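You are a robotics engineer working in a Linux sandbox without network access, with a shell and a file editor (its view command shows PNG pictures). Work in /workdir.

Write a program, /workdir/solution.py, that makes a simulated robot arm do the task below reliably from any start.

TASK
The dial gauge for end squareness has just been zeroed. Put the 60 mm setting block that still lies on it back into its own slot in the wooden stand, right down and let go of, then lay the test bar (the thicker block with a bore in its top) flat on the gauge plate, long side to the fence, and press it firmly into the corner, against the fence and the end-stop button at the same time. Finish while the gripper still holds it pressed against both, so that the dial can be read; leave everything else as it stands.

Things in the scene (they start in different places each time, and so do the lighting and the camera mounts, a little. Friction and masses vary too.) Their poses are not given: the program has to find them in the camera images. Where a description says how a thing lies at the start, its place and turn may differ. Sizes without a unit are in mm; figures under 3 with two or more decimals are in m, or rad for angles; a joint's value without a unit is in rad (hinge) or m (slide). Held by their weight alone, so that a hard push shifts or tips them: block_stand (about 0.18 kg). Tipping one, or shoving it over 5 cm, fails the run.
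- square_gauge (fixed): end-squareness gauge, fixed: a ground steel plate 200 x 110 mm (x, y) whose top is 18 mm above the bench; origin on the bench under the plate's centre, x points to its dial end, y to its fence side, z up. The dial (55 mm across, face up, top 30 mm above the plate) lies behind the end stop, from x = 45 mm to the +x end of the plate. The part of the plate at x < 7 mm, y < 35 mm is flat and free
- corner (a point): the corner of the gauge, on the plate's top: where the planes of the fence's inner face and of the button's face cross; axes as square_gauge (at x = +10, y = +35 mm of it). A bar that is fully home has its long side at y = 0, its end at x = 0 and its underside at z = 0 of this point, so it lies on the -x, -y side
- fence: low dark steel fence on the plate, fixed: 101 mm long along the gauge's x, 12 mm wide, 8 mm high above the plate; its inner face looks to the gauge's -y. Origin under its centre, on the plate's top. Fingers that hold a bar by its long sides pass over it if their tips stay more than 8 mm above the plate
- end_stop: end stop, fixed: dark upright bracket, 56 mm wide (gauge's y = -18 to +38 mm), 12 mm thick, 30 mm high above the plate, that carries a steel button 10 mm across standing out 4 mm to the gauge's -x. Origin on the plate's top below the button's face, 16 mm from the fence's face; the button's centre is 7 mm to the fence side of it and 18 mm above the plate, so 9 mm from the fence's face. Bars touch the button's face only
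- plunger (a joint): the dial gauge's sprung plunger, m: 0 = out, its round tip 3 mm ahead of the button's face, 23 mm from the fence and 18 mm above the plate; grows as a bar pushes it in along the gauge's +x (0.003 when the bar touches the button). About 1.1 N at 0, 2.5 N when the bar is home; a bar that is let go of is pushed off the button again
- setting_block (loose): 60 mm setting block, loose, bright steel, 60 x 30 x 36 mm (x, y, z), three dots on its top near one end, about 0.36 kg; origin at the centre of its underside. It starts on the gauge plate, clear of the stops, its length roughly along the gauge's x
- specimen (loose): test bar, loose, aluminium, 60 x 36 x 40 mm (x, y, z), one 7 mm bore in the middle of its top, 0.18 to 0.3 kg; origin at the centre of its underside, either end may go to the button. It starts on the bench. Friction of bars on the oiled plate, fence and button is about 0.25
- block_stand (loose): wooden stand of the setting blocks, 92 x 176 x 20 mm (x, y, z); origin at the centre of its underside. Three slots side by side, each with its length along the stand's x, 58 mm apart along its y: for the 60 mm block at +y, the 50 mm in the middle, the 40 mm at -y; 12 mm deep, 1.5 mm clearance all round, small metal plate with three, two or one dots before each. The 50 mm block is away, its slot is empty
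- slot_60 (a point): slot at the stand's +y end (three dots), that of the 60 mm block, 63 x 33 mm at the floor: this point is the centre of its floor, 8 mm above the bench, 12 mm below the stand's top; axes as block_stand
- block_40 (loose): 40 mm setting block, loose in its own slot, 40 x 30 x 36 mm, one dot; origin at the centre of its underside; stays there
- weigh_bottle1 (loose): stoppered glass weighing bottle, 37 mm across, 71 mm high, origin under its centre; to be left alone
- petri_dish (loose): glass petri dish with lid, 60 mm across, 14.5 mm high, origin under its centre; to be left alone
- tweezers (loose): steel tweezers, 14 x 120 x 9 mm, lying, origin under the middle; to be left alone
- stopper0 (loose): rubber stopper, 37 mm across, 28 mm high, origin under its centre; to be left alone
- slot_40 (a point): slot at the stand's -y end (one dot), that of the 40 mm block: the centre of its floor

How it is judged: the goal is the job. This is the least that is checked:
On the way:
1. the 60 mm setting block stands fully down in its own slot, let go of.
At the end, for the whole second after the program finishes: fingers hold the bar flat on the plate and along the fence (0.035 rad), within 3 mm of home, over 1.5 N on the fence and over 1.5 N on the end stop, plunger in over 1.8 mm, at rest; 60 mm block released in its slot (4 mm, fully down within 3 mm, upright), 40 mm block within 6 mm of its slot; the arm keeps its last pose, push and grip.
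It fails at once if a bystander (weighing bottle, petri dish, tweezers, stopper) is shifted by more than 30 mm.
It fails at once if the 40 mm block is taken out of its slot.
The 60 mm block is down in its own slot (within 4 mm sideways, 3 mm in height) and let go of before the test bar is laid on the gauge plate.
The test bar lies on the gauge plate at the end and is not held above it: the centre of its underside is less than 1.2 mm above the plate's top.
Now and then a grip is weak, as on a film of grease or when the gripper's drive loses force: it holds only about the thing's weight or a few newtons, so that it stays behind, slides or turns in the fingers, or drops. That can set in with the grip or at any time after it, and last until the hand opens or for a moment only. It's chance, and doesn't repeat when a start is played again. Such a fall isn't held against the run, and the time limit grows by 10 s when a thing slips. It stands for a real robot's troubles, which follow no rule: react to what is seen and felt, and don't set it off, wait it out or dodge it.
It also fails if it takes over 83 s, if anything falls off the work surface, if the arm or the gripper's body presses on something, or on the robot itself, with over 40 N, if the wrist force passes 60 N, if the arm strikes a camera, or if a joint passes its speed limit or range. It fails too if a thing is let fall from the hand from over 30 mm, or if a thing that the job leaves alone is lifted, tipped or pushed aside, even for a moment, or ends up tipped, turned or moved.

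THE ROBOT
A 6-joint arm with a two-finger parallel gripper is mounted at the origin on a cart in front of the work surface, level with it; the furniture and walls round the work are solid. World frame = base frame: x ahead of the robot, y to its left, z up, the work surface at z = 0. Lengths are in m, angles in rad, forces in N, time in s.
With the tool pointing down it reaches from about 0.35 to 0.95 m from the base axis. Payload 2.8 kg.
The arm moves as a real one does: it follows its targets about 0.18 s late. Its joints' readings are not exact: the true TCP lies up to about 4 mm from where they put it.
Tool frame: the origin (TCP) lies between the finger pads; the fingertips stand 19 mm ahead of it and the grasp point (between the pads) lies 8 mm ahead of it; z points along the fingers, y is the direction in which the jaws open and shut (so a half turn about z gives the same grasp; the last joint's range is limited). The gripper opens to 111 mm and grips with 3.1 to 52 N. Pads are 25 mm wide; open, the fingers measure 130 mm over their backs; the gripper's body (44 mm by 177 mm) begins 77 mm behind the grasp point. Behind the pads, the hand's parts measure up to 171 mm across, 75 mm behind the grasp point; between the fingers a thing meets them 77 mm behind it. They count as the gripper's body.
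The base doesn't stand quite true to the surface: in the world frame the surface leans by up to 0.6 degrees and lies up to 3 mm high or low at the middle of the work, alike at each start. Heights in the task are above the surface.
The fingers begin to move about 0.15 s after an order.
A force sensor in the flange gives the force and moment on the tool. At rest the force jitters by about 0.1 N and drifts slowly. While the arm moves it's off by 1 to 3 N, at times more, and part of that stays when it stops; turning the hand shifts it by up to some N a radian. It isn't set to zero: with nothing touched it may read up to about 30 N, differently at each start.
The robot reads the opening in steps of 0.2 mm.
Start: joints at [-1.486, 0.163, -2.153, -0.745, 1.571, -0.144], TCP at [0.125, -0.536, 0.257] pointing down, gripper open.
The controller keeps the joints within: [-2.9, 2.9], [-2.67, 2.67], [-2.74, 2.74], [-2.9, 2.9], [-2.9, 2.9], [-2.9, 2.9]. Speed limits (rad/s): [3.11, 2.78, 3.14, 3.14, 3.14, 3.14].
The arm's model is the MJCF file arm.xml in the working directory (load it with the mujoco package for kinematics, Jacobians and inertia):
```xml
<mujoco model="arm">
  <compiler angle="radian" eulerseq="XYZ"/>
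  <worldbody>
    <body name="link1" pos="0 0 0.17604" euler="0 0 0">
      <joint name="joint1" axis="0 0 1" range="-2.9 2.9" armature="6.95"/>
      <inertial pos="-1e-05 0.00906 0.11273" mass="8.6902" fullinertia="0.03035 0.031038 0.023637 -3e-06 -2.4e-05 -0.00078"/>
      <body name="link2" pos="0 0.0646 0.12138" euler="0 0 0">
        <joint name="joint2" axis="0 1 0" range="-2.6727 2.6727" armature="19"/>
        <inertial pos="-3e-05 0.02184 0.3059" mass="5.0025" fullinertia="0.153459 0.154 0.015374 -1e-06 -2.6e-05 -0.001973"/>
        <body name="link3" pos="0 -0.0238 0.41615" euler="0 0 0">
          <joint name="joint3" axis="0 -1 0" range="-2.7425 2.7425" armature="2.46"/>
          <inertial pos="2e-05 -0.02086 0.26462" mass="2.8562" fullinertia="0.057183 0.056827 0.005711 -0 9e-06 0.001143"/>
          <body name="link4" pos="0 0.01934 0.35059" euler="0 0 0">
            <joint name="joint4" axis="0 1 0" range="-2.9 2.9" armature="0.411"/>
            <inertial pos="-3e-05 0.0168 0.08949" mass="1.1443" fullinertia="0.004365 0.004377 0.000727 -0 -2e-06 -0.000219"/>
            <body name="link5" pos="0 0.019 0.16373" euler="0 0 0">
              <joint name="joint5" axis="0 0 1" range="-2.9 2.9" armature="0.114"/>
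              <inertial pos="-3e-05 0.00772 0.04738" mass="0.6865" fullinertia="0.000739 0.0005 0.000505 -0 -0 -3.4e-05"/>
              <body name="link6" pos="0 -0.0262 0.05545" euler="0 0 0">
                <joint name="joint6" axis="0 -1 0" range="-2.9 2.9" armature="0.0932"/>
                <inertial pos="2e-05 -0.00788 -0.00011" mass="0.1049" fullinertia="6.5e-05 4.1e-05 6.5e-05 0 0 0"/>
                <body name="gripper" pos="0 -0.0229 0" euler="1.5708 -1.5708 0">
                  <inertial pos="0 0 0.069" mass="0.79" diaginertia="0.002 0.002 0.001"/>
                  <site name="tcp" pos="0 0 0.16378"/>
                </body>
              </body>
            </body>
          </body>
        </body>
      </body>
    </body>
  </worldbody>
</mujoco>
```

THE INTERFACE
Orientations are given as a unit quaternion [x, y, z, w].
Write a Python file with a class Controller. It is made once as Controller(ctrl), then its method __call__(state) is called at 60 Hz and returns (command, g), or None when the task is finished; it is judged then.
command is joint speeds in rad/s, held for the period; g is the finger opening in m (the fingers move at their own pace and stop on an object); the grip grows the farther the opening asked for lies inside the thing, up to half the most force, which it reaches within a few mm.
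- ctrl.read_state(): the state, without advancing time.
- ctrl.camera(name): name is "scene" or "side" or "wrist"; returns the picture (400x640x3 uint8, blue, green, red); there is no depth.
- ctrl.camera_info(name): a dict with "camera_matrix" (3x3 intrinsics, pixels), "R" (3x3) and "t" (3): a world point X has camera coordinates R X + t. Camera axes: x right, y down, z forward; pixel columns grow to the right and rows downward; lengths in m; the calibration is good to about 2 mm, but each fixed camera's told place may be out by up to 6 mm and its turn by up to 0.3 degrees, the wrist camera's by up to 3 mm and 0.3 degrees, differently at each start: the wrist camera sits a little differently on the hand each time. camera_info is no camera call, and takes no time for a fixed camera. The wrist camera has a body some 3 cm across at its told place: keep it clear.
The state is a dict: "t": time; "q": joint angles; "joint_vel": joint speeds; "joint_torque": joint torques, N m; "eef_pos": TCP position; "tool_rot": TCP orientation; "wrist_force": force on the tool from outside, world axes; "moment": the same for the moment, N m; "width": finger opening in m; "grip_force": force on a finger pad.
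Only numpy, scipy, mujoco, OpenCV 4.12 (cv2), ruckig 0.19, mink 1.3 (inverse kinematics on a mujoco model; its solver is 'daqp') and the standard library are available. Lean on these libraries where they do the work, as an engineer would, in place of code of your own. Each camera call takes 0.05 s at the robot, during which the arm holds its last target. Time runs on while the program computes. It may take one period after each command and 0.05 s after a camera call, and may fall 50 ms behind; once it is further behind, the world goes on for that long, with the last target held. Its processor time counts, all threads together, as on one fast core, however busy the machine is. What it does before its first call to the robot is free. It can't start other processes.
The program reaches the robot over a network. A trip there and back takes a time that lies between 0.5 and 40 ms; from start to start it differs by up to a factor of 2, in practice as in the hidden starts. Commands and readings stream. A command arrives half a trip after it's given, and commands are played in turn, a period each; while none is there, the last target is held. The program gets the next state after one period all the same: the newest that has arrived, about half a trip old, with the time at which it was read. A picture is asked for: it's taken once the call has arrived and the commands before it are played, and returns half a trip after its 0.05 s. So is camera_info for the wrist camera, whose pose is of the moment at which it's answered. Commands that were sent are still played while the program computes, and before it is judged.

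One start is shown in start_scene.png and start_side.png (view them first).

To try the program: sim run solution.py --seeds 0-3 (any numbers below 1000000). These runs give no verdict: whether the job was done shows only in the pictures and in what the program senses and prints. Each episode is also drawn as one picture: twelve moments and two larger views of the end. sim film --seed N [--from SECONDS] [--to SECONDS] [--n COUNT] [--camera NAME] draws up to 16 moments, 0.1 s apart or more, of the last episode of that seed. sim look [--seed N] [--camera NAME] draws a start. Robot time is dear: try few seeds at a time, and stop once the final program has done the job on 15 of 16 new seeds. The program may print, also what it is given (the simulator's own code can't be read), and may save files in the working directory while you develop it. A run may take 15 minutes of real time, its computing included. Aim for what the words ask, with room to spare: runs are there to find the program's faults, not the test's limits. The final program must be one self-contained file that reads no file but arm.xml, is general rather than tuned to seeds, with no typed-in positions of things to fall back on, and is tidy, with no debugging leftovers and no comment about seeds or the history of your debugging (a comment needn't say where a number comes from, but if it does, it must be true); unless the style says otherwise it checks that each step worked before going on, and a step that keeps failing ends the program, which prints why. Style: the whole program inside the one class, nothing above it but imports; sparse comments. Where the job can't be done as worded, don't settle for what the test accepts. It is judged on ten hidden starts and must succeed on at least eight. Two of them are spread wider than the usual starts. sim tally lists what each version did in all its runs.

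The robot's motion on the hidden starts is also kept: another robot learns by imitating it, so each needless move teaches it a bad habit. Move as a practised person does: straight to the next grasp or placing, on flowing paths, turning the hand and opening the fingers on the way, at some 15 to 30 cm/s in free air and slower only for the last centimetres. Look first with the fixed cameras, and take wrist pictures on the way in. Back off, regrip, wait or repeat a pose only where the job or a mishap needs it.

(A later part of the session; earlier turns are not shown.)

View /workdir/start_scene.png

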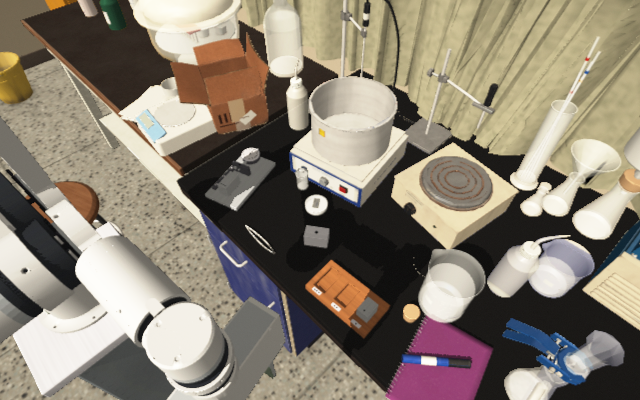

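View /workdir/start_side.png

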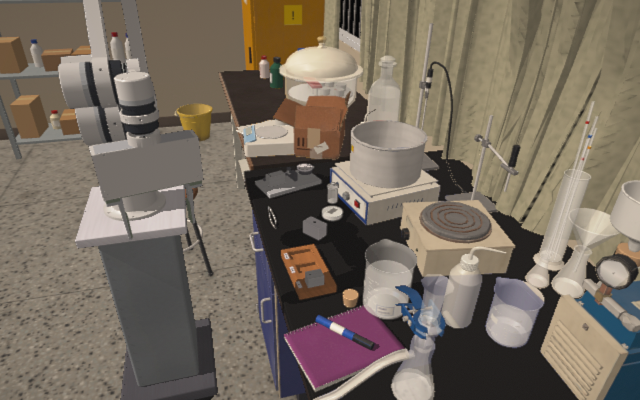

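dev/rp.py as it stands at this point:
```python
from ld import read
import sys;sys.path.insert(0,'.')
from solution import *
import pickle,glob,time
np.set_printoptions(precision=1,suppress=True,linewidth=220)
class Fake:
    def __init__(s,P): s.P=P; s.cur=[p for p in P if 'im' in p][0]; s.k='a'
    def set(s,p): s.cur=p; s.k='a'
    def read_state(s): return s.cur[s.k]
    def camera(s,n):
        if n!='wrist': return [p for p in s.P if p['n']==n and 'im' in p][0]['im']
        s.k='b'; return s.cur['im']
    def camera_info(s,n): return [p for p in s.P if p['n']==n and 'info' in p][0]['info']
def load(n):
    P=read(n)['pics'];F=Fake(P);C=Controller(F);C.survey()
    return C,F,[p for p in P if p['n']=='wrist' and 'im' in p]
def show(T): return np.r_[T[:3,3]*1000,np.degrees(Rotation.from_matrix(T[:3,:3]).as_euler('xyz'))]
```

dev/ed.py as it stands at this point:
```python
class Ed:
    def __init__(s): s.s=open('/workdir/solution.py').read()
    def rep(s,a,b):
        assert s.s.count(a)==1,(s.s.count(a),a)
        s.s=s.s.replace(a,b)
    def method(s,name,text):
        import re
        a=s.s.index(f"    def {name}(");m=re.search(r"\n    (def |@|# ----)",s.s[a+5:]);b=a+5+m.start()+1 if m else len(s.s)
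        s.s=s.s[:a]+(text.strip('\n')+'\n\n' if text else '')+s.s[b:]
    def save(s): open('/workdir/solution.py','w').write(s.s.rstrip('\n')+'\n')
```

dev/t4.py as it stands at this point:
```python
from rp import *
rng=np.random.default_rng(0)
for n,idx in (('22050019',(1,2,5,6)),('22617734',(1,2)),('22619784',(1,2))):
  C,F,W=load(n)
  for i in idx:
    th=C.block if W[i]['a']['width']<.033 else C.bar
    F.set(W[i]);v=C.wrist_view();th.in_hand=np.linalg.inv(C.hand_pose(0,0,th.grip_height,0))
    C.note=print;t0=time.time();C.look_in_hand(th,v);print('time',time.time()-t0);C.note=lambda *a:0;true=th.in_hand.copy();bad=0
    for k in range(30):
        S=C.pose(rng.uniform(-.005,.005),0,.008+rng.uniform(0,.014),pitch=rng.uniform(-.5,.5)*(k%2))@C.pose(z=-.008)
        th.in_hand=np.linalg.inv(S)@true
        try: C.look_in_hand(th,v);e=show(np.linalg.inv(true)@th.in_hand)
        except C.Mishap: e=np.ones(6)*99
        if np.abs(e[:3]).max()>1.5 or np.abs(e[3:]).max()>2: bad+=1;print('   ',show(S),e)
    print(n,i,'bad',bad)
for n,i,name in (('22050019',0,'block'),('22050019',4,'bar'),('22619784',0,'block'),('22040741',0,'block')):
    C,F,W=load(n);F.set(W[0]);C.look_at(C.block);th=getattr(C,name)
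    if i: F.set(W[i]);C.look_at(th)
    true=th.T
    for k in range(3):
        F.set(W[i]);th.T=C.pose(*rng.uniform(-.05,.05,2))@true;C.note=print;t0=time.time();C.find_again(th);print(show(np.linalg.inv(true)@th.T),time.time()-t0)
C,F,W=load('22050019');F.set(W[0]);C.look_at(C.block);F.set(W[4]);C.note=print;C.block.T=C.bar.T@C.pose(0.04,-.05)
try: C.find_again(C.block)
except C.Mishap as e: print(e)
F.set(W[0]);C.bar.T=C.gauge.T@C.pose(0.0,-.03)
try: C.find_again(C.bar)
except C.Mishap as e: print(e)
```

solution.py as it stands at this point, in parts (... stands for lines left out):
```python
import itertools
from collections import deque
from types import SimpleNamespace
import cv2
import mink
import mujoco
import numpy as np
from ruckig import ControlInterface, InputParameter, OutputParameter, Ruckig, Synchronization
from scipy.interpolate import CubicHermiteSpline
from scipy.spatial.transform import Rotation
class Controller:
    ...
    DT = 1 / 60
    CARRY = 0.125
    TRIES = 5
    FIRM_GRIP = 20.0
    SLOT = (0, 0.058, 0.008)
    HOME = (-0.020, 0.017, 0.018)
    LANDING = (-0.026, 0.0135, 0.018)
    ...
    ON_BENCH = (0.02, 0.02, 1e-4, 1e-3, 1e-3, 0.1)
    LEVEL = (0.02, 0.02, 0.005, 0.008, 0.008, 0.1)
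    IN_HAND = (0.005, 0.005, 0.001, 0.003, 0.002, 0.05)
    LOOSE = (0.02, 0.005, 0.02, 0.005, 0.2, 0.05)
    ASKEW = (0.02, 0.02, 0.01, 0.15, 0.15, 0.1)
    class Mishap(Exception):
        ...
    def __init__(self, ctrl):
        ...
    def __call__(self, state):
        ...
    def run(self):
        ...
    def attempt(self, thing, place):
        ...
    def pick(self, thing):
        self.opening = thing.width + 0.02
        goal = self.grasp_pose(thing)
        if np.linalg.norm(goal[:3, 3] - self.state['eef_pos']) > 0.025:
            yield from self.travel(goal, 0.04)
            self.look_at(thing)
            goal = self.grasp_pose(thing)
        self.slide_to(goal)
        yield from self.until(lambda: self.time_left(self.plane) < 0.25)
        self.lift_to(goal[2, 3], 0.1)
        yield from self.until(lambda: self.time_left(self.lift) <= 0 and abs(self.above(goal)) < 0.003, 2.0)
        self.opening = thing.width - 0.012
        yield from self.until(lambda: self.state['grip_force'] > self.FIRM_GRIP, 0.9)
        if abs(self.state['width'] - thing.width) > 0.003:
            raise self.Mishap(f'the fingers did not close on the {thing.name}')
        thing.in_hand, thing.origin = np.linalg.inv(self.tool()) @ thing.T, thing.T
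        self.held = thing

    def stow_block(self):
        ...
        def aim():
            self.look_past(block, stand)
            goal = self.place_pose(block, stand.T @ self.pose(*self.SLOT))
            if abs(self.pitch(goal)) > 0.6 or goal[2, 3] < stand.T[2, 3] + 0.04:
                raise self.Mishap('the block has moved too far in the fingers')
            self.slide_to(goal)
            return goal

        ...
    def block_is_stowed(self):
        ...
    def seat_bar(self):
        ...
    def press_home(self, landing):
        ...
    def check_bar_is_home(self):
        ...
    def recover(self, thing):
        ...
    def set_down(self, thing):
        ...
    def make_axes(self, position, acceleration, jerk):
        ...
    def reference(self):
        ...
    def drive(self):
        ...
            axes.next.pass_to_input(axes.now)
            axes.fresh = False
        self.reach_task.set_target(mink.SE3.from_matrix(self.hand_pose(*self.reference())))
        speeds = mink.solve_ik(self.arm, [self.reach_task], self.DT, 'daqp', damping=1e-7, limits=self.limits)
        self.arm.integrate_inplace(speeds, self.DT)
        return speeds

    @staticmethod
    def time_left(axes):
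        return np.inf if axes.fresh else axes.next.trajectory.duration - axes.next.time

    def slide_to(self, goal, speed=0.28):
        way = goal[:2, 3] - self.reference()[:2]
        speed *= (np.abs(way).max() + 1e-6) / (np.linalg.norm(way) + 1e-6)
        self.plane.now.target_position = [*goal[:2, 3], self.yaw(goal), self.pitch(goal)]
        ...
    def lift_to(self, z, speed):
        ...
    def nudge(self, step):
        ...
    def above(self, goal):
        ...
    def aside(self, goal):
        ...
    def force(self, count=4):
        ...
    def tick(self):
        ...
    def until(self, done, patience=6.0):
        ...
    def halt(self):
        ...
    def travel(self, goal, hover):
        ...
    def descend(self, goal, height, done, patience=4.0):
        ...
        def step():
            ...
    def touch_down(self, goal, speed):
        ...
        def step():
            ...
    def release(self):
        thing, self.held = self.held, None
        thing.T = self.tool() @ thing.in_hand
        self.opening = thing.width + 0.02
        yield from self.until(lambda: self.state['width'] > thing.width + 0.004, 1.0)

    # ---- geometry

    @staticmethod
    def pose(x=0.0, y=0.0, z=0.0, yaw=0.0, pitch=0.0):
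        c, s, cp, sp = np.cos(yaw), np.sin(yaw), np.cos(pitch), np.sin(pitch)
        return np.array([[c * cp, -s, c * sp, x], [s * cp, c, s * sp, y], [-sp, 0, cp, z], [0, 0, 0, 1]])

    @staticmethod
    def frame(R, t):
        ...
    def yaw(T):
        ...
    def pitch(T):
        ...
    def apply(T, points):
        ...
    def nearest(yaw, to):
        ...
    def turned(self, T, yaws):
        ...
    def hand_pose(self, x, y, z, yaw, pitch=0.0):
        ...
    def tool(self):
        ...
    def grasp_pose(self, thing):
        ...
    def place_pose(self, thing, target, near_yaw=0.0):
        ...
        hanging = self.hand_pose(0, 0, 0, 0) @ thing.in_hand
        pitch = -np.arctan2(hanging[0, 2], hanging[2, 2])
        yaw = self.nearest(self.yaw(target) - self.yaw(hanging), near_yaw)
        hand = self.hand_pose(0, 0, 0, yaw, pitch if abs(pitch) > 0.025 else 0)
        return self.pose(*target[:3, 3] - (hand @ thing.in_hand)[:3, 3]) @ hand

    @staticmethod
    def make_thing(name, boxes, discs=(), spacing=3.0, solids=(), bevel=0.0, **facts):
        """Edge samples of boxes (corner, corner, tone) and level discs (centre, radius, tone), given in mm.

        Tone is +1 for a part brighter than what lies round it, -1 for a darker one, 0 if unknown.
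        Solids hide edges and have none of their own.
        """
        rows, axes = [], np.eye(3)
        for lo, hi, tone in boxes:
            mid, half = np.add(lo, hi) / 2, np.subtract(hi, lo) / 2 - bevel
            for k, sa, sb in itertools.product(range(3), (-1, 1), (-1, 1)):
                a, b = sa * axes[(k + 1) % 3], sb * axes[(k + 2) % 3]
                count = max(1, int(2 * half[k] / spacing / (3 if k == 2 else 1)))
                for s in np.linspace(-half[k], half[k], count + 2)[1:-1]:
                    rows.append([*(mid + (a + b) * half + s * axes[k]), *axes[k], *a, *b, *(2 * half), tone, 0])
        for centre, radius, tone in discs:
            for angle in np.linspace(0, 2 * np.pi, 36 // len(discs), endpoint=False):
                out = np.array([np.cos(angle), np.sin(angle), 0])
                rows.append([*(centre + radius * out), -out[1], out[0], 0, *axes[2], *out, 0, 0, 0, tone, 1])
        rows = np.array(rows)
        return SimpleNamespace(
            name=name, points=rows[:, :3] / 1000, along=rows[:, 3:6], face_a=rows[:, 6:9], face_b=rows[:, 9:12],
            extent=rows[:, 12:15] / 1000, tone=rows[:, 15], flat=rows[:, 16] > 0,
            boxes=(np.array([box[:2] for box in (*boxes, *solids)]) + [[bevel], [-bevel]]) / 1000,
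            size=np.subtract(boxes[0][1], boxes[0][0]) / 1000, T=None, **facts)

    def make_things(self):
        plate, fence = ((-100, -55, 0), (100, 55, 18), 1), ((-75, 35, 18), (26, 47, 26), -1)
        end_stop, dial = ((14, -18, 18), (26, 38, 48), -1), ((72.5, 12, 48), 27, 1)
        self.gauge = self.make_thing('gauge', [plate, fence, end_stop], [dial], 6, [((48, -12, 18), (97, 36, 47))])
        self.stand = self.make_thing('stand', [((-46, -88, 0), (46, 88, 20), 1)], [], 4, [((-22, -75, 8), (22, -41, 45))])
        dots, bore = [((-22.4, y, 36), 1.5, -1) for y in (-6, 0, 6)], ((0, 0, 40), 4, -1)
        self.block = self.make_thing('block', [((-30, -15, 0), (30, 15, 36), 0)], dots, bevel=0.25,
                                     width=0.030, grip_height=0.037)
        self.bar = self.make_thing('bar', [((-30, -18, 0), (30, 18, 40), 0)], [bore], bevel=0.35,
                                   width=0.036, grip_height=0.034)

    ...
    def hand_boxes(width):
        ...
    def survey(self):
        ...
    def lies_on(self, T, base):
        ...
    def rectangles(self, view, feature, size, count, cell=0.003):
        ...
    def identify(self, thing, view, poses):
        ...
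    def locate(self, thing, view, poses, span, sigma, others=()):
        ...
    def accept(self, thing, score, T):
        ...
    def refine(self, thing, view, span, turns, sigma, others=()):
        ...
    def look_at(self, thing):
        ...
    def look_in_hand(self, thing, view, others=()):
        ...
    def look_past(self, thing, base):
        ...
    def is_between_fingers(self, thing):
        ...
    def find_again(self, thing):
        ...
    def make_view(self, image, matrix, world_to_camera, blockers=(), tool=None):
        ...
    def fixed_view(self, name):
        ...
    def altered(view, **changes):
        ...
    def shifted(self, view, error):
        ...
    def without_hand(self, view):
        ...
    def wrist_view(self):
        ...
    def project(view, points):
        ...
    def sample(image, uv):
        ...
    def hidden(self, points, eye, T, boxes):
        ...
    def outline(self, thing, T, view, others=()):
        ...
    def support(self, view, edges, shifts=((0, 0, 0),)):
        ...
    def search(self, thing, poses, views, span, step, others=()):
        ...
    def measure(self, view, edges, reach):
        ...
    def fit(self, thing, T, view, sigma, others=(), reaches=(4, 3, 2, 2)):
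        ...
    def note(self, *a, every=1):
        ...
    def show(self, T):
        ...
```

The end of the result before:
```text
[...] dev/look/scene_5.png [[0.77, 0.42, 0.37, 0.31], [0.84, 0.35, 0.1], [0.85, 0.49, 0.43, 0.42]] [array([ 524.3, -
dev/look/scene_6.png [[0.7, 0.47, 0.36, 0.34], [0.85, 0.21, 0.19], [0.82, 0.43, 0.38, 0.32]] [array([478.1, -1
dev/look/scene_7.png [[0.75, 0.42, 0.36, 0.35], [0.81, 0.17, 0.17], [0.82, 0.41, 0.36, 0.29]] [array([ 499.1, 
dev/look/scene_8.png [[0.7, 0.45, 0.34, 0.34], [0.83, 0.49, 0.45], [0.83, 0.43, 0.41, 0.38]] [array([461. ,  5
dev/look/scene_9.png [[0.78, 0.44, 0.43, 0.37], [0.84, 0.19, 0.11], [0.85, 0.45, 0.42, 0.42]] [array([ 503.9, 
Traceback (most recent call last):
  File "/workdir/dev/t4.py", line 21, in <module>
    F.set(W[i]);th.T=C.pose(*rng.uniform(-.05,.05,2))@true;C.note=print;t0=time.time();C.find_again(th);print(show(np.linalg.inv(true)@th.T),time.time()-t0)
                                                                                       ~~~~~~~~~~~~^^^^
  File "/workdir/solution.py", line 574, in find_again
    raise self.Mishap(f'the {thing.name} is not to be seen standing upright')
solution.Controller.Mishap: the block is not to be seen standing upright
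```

```bash
cd /workdir; cat > dev/t7.py <<'E'
from rp import *
np.set_printoptions(precision=2)
for f in sorted(glob.glob('dev/cap/*'))[:4]:
    im=pickle.load(open(f,'rb'))['wrist'][0].astype(float).mean(2);o=[]
    for x in (230,260,380,400,590,610,630):
        g=np.abs(np.diff(im[305:345,x-6:x+6].mean(1)));k=g.argmax();w=g[k-2:k+3];o.append(305.5+(w*np.arange(k-2,k+3)).sum()/w.sum() if 2<=k<36 else 0)
    print(np.array(o))
# residuals of the plate and stand along their long edges
for f in sorted(glob.glob('dev/sv/*'))[:2]:
    P=pickle.load(open(f,'rb'))['pics'];PP=[dict(n=p['n'],im=p['im'],a=p['a'],b=p['b']) for p in P]+[dict(n=p['n'],info=p['info']) for p in P[:3]]
    F=Fake(PP);C=Controller(F);C.survey()
    for k in (-.04,-.02,-.01,0,.01,.02,.04):
      o=[]
      for p,q in zip(P,PP):
        if p['tag'] in ('gauge_hi','gauge_lo','stand_hi','stand_lo','bar_hi','bar_lo'):
            th=getattr(C,p['tag'][:-3]);q=dict(q);q['im']=cv2.undistort(q['im'],C.wrist_matrix,np.array([k,0,0,0]));F.set(q);v=C.wrist_view()
            C.refine(th,v,.016,(-.03,0,.03),C.LEVEL);s,T=C.locate(th,v,[th.T],(0,0,0),C.LEVEL);o.append((s,T[2,3]*1000))
      print(k,np.array(o).T.ravel())
V=[]
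for n,idx in (('22050019',(1,2)),('22617734',(1,2)),('22619784',(1,2))):
  C,F,W=load(n);F.set(W[0]);C.look_at(C.block);L=read(n)['log'];C.state=[l[0] for l in L if l[0]['grip_force']>20][0];ih=np.linalg.inv(C.tool())@C.block.T
  for i in idx:
    F.set(W[i]);v=C.wrist_view();v.blockers=[];V.append((ih,v))
res=[]
for hx in (-.2,-.1,0,.1,.2,.3):
  for hy in (.1,.2,.3,.4):
    for p in (-22.8,-22.6,-22.4,-22.2,-22):
      th=C.make_thing('b',[((-30+hx,-15+hy,0),(30-hx,15-hy,36),0)],[((p,y,36),1.5,-1) for y in (-6,0,6)]);o=[]
      for ih,v in V:
        s,T=C.locate(th,v,[v.tool@ih],(.004,.004,.002),(.005,.005,.005,.004,.004,.05));o.append((s,*show(np.linalg.inv(v.tool@ih)@T)[[0,2]]))
      o=np.array(o);res.append((round(o[:,0].mean(),3),hx,hy,p,o[:,1],o[:,2]))
res.sort(key=lambda r:-r[0])
for r in res[:22]: print(r)
E
python dev/t7.py
```

```text
[325.78 325.67 325.48 325.74 324.12 325.6    0.  ]
[328.99 328.89 328.58 328.39 329.07 337.51 333.4 ]
[330.73 330.71 329.42 329.38 326.38 319.36 331.14]
[326.8  322.75 327.86 327.45 326.37   0.   331.95]
-0.04 [ 0.61  0.53  0.75  0.72  0.78  0.79 -0.22  0.19 -1.14 -0.96  0.   -0.52]
-0.02 [ 0.67  0.63  0.74  0.73  0.78  0.79 -1.2  -1.02 -2.09 -2.   -0.08 -0.6 ]
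-0.01 [ 0.69  0.65  0.75  0.73  0.78  0.79 -1.63 -1.5  -2.46 -2.41 -0.07 -0.66]
0 [ 0.7   0.67  0.76  0.73  0.78  0.79 -2.12 -1.95 -2.72 -2.88 -0.07 -0.71]
0.01 [ 0.7   0.66  0.76  0.73  0.78  0.79 -2.66 -2.48 -3.17 -3.42 -0.09 -0.73]
0.02 [ 0.69  0.65  0.75  0.73  0.78  0.79 -3.18 -2.98 -3.62 -3.83 -0.11 -0.83]
0.04 [ 0.67  0.59  0.75  0.7   0.78  0.79 -4.17 -3.95 -4.35 -4.89 -0.28 -0.92]
-0.04 [ 0.55  0.44  0.75  0.54  0.82  0.83 -4.59 -4.05  1.56  1.79 -0.53 -0.26]
-0.02 [ 0.6   0.52  0.74  0.56  0.82  0.83 -5.51 -5.28  0.68  0.81 -0.75 -0.38]
-0.01 [ 0.61  0.55  0.75  0.58  0.82  0.83 -5.89 -5.75  0.3   0.36 -0.75 -0.46]
0 [ 0.63  0.57  0.75  0.58  0.82  0.83 -6.33 -6.18  0.09 -0.04 -0.76 -0.49]
0.01 [ 0.63  0.57  0.75  0.59  0.82  0.82 -6.88 -6.66 -0.3  -0.53 -0.77 -0.53]
0.02 [ 0.63  0.56  0.75  0.6   0.82  0.82 -7.32 -7.13 -0.69 -0.9  -0.77 -0.62]
0.04 [ 0.63  0.54  0.75  0.6   0.82  0.82 -8.27 -8.13 -1.31 -1.79 -1.03 -0.79]
(np.float64(0.756), 0, 0.2, -22.6, array([-0.58, -0.14, -0.51, -0.35,  0.19,  0.26]), array([0.41, 1.01, 0.58, 0.81, 0.97, 0.97]))
(np.float64(0.755), -0.2, 0.1, -22.8, array([-1.05, -0.74, -0.95, -0.83, -0.27, -0.17]), array([-0.55, -0.14, -0.35, -0.19,  0.03,  0.05]))
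(np.float64(0.754), -0.1, 0.2, -22.6, array([-0.72, -0.3 , -0.65, -0.48,  0.03,  0.11]), array([0.21, 0.79, 0.37, 0.61, 0.7 , 0.73]))
(np.float64(0.754), 0.2, 0.3, -22.4, array([-0.13,  0.28,  0.04,  0.19,  0.66,  0.7 ]), array([1.36, 1.93, 1.68, 1.88, 1.95, 1.91]))
(np.float64(0.753), -0.1, 0.2, -22.8, array([-0.77, -0.45, -0.69, -0.54,  0.  ,  0.07]), array([-0.08,  0.35,  0.08,  0.26,  0.51,  0.49]))
(np.float64(0.753), 0.1, 0.3, -22.6, array([-0.31,  0.06, -0.18,  0.02,  0.47,  0.52]), array([0.86, 1.36, 1.12, 1.37, 1.48, 1.44]))
(np.float64(0.752), 0, 0.3, -22.6, array([-0.47, -0.11, -0.35, -0.11,  0.33,  0.38]), array([0.62, 1.11, 0.86, 1.18, 1.23, 1.19]))
(np.float64(0.752), 0.1, 0.2, -22.6, array([-0.45, -0.  , -0.37, -0.17,  0.34,  0.43]), array([0.62, 1.24, 0.79, 1.07, 1.24, 1.26]))
(np.float64(0.751), -0.2, 0.2, -22.8, array([-0.93, -0.61, -0.84, -0.68, -0.15, -0.08]), array([-0.34,  0.09, -0.14,  0.07,  0.25,  0.23]))
(np.float64(0.751), -0.1, 0.1, -22.8, array([-0.91, -0.53, -0.83, -0.7 , -0.14,  0.01]), array([-0.31,  0.21, -0.15,  0.01,  0.24,  0.35]))
(np.float64(0.751), 0.2, 0.3, -22.6, array([-0.17,  0.22, -0.03,  0.15,  0.64,  0.66]), array([1.11, 1.65, 1.36, 1.57, 1.78, 1.68]))
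(np.float64(0.75), 0.1, 0.3, -22.4, array([-0.26,  0.13, -0.14,  0.07,  0.53,  0.57]), array([1.17, 1.72, 1.41, 1.7 , 1.7 , 1.69]))
(np.float64(0.75), 0.3, 0.3, -22.4, array([0.01, 0.44, 0.16, 0.32, 0.81, 0.86]), array([1.58, 2.16, 1.86, 2.06, 2.22, 2.18]))
(np.float64(0.75), 0.3, 0.4, -22.4, array([0.15, 0.56, 0.29, 0.53, 0.98, 0.98]), array([1.81, 2.36, 2.09, 2.38, 2.51, 2.39]))
(np.float64(0.749), 0, 0.2, -22.8, array([-0.62, -0.23, -0.55, -0.4 ,  0.16,  0.22]), array([0.16, 0.73, 0.3 , 0.49, 0.79, 0.73]))
(np.float64(0.748), -0.1, 0.1, -22.6, array([-0.88, -0.46, -0.78, -0.64, -0.12,  0.09]), array([-0.08,  0.52,  0.15,  0.34,  0.4 ,  0.64]))
(np.float64(0.747), -0.2, 0.2, -22.6, array([-0.86, -0.48, -0.76, -0.61, -0.09, -0.03]), array([-0.  ,  0.55,  0.22,  0.42,  0.46,  0.49]))
(np.float64(0.746), 0.2, 0.4, -22.4, array([0.  , 0.42, 0.14, 0.39, 0.82, 0.87]), array([1.6 , 2.16, 1.85, 2.18, 2.22, 2.2 ]))
(np.float64(0.745), -0.2, 0.1, -22.6, array([-1.01, -0.6 , -0.92, -0.77, -0.25, -0.09]), array([-0.27,  0.33, -0.08,  0.15,  0.18,  0.35]))
(np.float64(0.745), 0.3, 0.3, -22.6, array([-0.02,  0.36,  0.08,  0.29,  0.76,  0.8 ]), array([1.32, 1.87, 1.53, 1.79, 2.01, 1.89]))
(np.float64(0.744), 0.1, 0.2, -22.4, array([-0.41,  0.  , -0.19, -0.14,  0.34,  0.48]), array([0.89, 1.49, 1.3 , 1.37, 1.37, 1.52]))
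(np.float64(0.743), 0.2, 0.2, -22.6, array([-0.32,  0.14, -0.04, -0.04,  0.43,  0.58]), array([0.84, 1.5 , 1.29, 1.27, 1.41, 1.51]))
```

```bash
cd /workdir; python - <<'E'
import sys;sys.path.insert(0,'dev')
from ed import Ed
e=Ed()
e.rep("spacing=3.0, solids=(), bevel=0.0, **facts","spacing=3.0, solids=(), **facts")
e.rep("np.subtract(hi, lo) / 2 - bevel","np.subtract(hi, lo) / 2")
e.rep("boxes=(np.array([box[:2] for box in (*boxes, *solids)]) + [[bevel], [-bevel]]) / 1000,","boxes=np.array([box[:2] for box in (*boxes, *solids)]) / 1000,")
a=e.s.index("        dots, bore = ");b=e.s.index("    @staticmethod\n    def hand_boxes")
e.s=e.s[:a]+'''        # Both blocks look a little narrower than they are.
        block, dots = ((-30, -14.8, 0), (30, 14.8, 36), 0), [((-22.7, y, 36), 1.5, -1) for y in (-6, 0, 6)]
        bar, bore = ((-30, -17.8, 0), (30, 17.8, 40), 0), ((0, 0, 40), 4, -1)
        self.block = self.make_thing('block', [block], dots, width=0.030, grip_height=0.037)
        self.bar = self.make_thing('bar', [bar], [bore], width=0.036, grip_height=0.034)

'''+e.s[b:]
e.method('find_again','''
    def floors(self, T):
        """The heights of the surfaces that a thing at T may stand on."""
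        gauge, stand = self.gauge.T[2, 3], self.stand.T[2, 3]
        if self.lies_on(T, self.gauge):
            return [gauge + 0.018]
        return [stand + 0.008, stand + 0.02] if self.lies_on(T, self.stand) else [(gauge + stand) / 2]

    def find_again(self, thing):
        """Looks for the thing, top up: closely round where it was lost, and all over the bench from afar."""
        wrist = self.wrist_view()
        clear, scene = self.without_hand(wrist), self.shifted(self.fixed_view('scene'), self.scene_error)
        hits = []
        for dx, dy in itertools.product(np.arange(-0.075, 0.08, 0.03), repeat=2):
            T = self.pose(thing.T[0, 3] + dx, thing.T[1, 3] + dy)
            poses = [T @ self.pose(z=z, yaw=yaw) for z in self.floors(T) for yaw in np.arange(0, 2 * np.pi, 0.15)]
            hits.append(self.search(thing, poses, [clear], (0.018, 0.018, 0), 0.003))
        poses = [thing.origin] + [T for _, T in sorted(hits, key=lambda hit: -hit[0])[:8]]
        for T in self.rectangles(scene, cv2.log(scene.image.min(2) + 25), thing.size, 6):
            poses += self.turned(T, (0, np.pi))
        other, found = self.bar if thing is self.block else self.block, []
        for T in poses:
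            starts = [self.pose(*T[:2, 3], z, self.yaw(T) + turn) for z in self.floors(T) for turn in np.arange(-3, 4) * 0.04]
            T = self.search(thing, starts, [clear, scene], (0.008, 0.008, 0), 0.002)[1]
            flat, askew = self.fit(thing, T, wrist, self.LEVEL), self.fit(thing, T, wrist, self.ASKEW, (), (6, 5, 4, 3, 2, 2))
            near, T = askew if askew[0] > flat[0] + 0.05 else flat
            if np.linalg.norm((T - other.T)[:2, 3]) > 0.025 and -0.005 < T[2, 3] - self.floors(T)[0] < 0.025:
                found.append((near, self.search(thing, [T], [scene], (0.004, 0.004, 0), 0.001)[0], T))
        near, afar, T = max(found, key=lambda hit: hit[0] + hit[1], default=(0, 0, None))
        self.note('found', self.show(T), [(round(float(f[0]), 2), round(float(f[1]), 2)) for f in sorted(found, key=lambda h: -h[0] - h[1])[:7]])
        if (near < 0.38 or near + afar < 0.9) and afar < 0.7:
            raise self.Mishap(f'the {thing.name} is not to be seen standing upright')
        thing.T = T
''')
e.rep("thing.in_hand, thing.origin = np.linalg.inv(self.tool()) @ thing.T, thing.T\n        self.held = thing","thing.in_hand, self.held = np.linalg.inv(self.tool()) @ thing.T, thing")
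e.rep('''        self.slide_to(goal)
        yield from self.until(lambda: self.time_left(self.plane) < 0.25)
        self.lift_to(goal[2, 3], 0.1)''','''        thing.origin = thing.T
        self.slide_to(goal)
        yield from self.until(lambda: self.time_left(self.plane) < 0.25)
        self.lift_to(goal[2, 3], 0.1)''')
e.rep("self.opening = thing.width + 0.02\n        goal = self.grasp_pose(thing)","self.opening, thing.origin = thing.width + 0.02, thing.T\n        goal = self.grasp_pose(thing)")
e.save()
E
sed -i 's/    true=th.T$/    true=th.T;th.origin=C.pose(.3,.3)/; s/^try: C.find_again(C.block)/C.block.origin=C.bar.origin=C.pose(.3,.3)\ntry: C.find_again(C.block)/' dev/t4.py;python dev/t4.py | cut -c1-170
```

```text
in hand 0.61
refine block 0.61 [443.6  81.8  89.3   0.   -0.3  -2.6] [-0.5  2.5  1.  -0.   0.  -0. ]
time 0.005257606506347656
    [1.4 0.  3.8 0.  0.  0. ] [-0.5  0.1 -1.5  0.   0.2 -0.2]
    [-8.   0.  12.1  0.  23.6  0. ] [-0.5  0.1 -1.6  0.   0.2 -0.1]
    [ 1.1  0.  10.2  0.   0.   0. ] [-0.5  0.1 -1.5  0.   0.2 -0.1]
    [  8.2   0.   12.4   0.  -28.5   0. ] [-0.5  0.1 -1.5  0.   0.2 -0.2]
    [-3.6  0.  12.1  0.   2.4  0. ] [-0.5  0.1 -1.5  0.   0.2 -0.2]
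    [-2.   0.   5.9  0.   0.   0. ] [-0.6  0.1 -1.6  0.   0.2 -0.1]
    [-4.9  0.   9.5  0.   8.4  0. ] [-0.5  0.1 -1.5  0.   0.2 -0.2]
    [1.2 0.  5.4 0.  0.  0. ] [-0.5  0.1 -1.5  0.   0.2 -0.2]
    [3.6 0.  9.7 0.  8.6 0. ] [-0.5  0.1 -1.6  0.   0.2 -0.2]
    [1.9 0.  5.4 0.  0.  0. ] [-0.5  0.1 -1.5  0.   0.2 -0.2]
    [  3.7   0.    7.5   0.  -10.9   0. ] [-0.5  0.1 -1.5  0.   0.2 -0.2]
    [-0.1  0.  12.5  0.   0.   0. ] [-0.6  0.1 -1.6  0.   0.2 -0.1]
    [ -0.    0.    8.1   0.  -10.2   0. ] [-0.5  0.1 -1.6  0.   0.2 -0.2]
    [0.9 0.  4.7 0.  0.  0. ] [-0.5  0.1 -1.5  0.   0.2 -0.2]
    [2.9 0.  3.2 0.  7.1 0. ] [-0.5  0.1 -1.5  0.   0.2 -0.2]
    [-4.2  0.  11.7  0.   0.   0. ] [-0.5  0.1 -1.5  0.   0.2 -0.2]
    [  0.8   0.   13.    0.  -25.3   0. ] [-0.5  0.1 -1.6  0.   0.2 -0.2]
    [  6.4   0.    4.    0.  -25.7   0. ] [-0.5  0.1 -1.5  0.   0.2 -0.2]
    [-0.6  0.   4.3  0.   9.9  0. ] [-0.5  0.1 -1.5  0.   0.2 -0.2]
    [-3.   0.  13.2  0.   0.   0. ] [-0.5  0.1 -1.5  0.   0.2 -0.1]
    [-7.3  0.   9.5  0.  24.5  0. ] [-0.5  0.1 -1.5  0.   0.2 -0.2]
    [-0.6  0.  13.4  0.   0.   0. ] [-0.6  0.1 -1.6  0.   0.3 -0.1]
    [-4.5  0.   9.6  0.  28.4  0. ] [-0.6  0.1 -1.5  0.   0.3 -0.1]
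    [4.5 0.  6.4 0.  0.  0. ] [-0.5  0.1 -1.5  0.   0.2 -0.2]
    [-2.3  0.   7.7  0.  16.4  0. ] [-0.5  0.1 -1.6  0.   0.2 -0.1]
    [-0.9  0.  10.3  0.   0.   0. ] [-0.5  0.1 -1.5  0.   0.2 -0.1]
    [ 2.5  0.   1.8  0.  13.1  0. ] [-0.5  0.1 -1.5  0.   0.2 -0.2]
22050019 1 bad 27
in hand 0.59
refine block 0.61 [446.2  91.8  34.    0.   -2.2  -3. ] [ 1.1  2.6  0.2  0.  -1.9 -0.3]
time 0.061600685119628906
22050019 2 bad 0
in hand 0.73
refine bar 0.73 [ 471.9 -419.4   91.8   -0.7   -0.3   18.2] [ 0.   2.4 -0.9 -0.   0.  -0.1]
time 0.005054950714111328
22050019 5 bad 0
in hand 0.66
refine bar 0.66 [ 479.1 -424.    14.4   -0.9    0.1   15.8] [-0.   2.4 -1.  -0.   0.  -0.1]
time 0.004876375198364258
22050019 6 bad 0
in hand 0.63
refine block 0.63 [434.1  83.6  88.7   0.   -0.1  -2.6] [-0.7  2.5  1.3 -0.   0.  -0.1]
time 0.0053174495697021484
22617734 1 bad 0
in hand 0.63
refine block 0.63 [439.   93.9  32.5  -0.    0.3  -2.6] [-0.5  2.5  1.5  0.   0.  -0. ]
time 0.004284858703613281
22617734 2 bad 0
in hand 0.48
refine block 0.68 [ 447.7 -315.4   86.8   -0.2    0.6  -15.6] [-1.7  0.2 -0.9  0.   1.   0.1]
time 0.05516481399536133
    [3.7 0.  4.4 0.  0.  0. ] [ 0.5 -0.2  1.8  0.   0.   0.2]
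    [-4.2  0.   4.5  0.   0.   0. ] [ 0.5 -0.3  2.   0.   0.   0.3]
22619784 1 bad 2
in hand 0.64
refine block 0.64 [ 452.3 -327.    24.5    0.     0.1  -15.9] [-1.4  0.3 -1.8  0.   0.  -0.1]
time 0.004184722900390625
22619784 2 bad 0
found [ 447.7 -441.5   11.3    0.1    0.1   13.4] [(0.62, 0.56), (0.62, 0.56), (0.21, 0.37), (0.21, 0.35), (0.29, 0.24), (0.0, 0.48), (0.0, 0.48)]
[-0.1 -0.  -0.6 -0.1 -0.1  0.1] 0.9281008243560791
found [ 447.7 -441.5   11.3    0.1    0.1   13.4] [(0.62, 0.56), (0.62, 0.56), (0.33, 0.17), (0.25, 0.23), (0.0, 0.48), (0.0, 0.48), (0.24, 0.23)]
[-0.1 -0.  -0.6 -0.1 -0.1  0.1] 0.894597053527832
found [ 447.7 -441.5   11.3    0.1    0.1   13.4] [(0.62, 0.56), (0.62, 0.56), (0.62, 0.56), (0.25, 0.44), (0.3, 0.33), (0.26, 0.25), (0.0, 0.48)]
[-0.1 -0.  -0.6 -0.1 -0.1  0.1] 0.9325075149536133
found [ 439.7 -188.5   -3.5   -0.     0.1 -131.8] [(0.74, 0.83), (0.74, 0.83), (0.74, 0.83), (0.74, 0.83), (0.74, 0.83), (0.34, 0.33), (0.34, 0.33)]
[  -0.1    0.    -0.6   -0.     0.  -180. ] 1.022733449935913
found [ 439.7 -188.5   -3.5   -0.     0.1 -131.8] [(0.74, 0.83), (0.74, 0.83), (0.74, 0.83), (0.74, 0.83), (0.74, 0.83), (0.34, 0.33), (0.34, 0.33)]
[ -0.1   0.   -0.6  -0.    0.  180. ] 1.0308024883270264
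found [ 439.6 -188.4   -3.7    0.3   -0.2   48.3] [(0.75, 0.83), (0.74, 0.83), (0.74, 0.83), (0.74, 0.83), (0.74, 0.83), (0.74, 0.83), (0.34, 0.33)]
[-0.1  0.2 -0.9  0.2 -0.2  0.1] 0.9546129703521729
found [461.1  70.9  13.8   0.   -0.  -15.3] [(0.49, 0.53), (0.49, 0.53), (0.32, 0.42), (0.31, 0.41), (0.24, 0.45), (0.3, 0.35), (0.29, 0.33)]
[-0.1 -0.  -0.7 -0.2 -0.4  0.1] 0.8680195808410645
found [461.1  70.9  13.8   0.   -0.  -15.3] [(0.49, 0.53), (0.49, 0.53), (0.36, 0.39), (0.31, 0.41), (0.24, 0.45), (0.28, 0.39), (0.3, 0.35)]
[-0.1 -0.  -0.7 -0.2 -0.4  0.1] 0.9233205318450928
found [461.1  70.9  13.8   0.   -0.  -15.3] [(0.49, 0.53), (0.49, 0.53), (0.31, 0.41), (0.24, 0.45), (0.3, 0.38), (0.3, 0.37), (0.3, 0.35)]
[-0.1 -0.  -0.7 -0.2 -0.4  0.1] 0.9141654968261719
found [456.4  41.5  19.2   0.   -0.1 -12. ] [(0.43, 0.58), (0.43, 0.58), (0.43, 0.58), (0.32, 0.57), (0.36, 0.34), (0.25, 0.33), (0.28, 0.3)]
[ 1.3 -0.5  2.6 -0.4 -0.5 -0.1] 0.9119889736175537
found [457.5  41.4  20.2   0.5  -1.7 -12.4] [(0.47, 0.59), (0.44, 0.58), (0.36, 0.34), (0.24, 0.33), (0.3, 0.26), (0.34, 0.22), (0.22, 0.33)]
[ 2.4 -0.5  3.6  0.  -2.  -0.5] 0.9571166038513184
found [456.4  41.5  19.2   0.   -0.1 -12. ] [(0.43, 0.58), (0.28, 0.45), (0.36, 0.34), (0.24, 0.35), (0.23, 0.35), (0.35, 0.22), (0.23, 0.32)]
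[ 1.2 -0.6  2.6 -0.4 -0.5 -0.1] 0.9443342685699463
found [ 564.9  -96.    -2.6    0.    -0.  -138.7] [(0.18, 0.47), (0.14, 0.45), (0.18, 0.39), (0.19, 0.37), (0.1, 0.44), (0.12, 0.41), (0.16, 0.35)]
the block is not to be seen standing upright
found [ 437.1 -182.    -4.2    1.9   -0.7   47.8] [(0.77, 0.82), (0.77, 0.82), (0.33, 0.47), (0.28, 0.49), (0.18, 0.48), (0.21, 0.45), (0.25, 0.31)]
```

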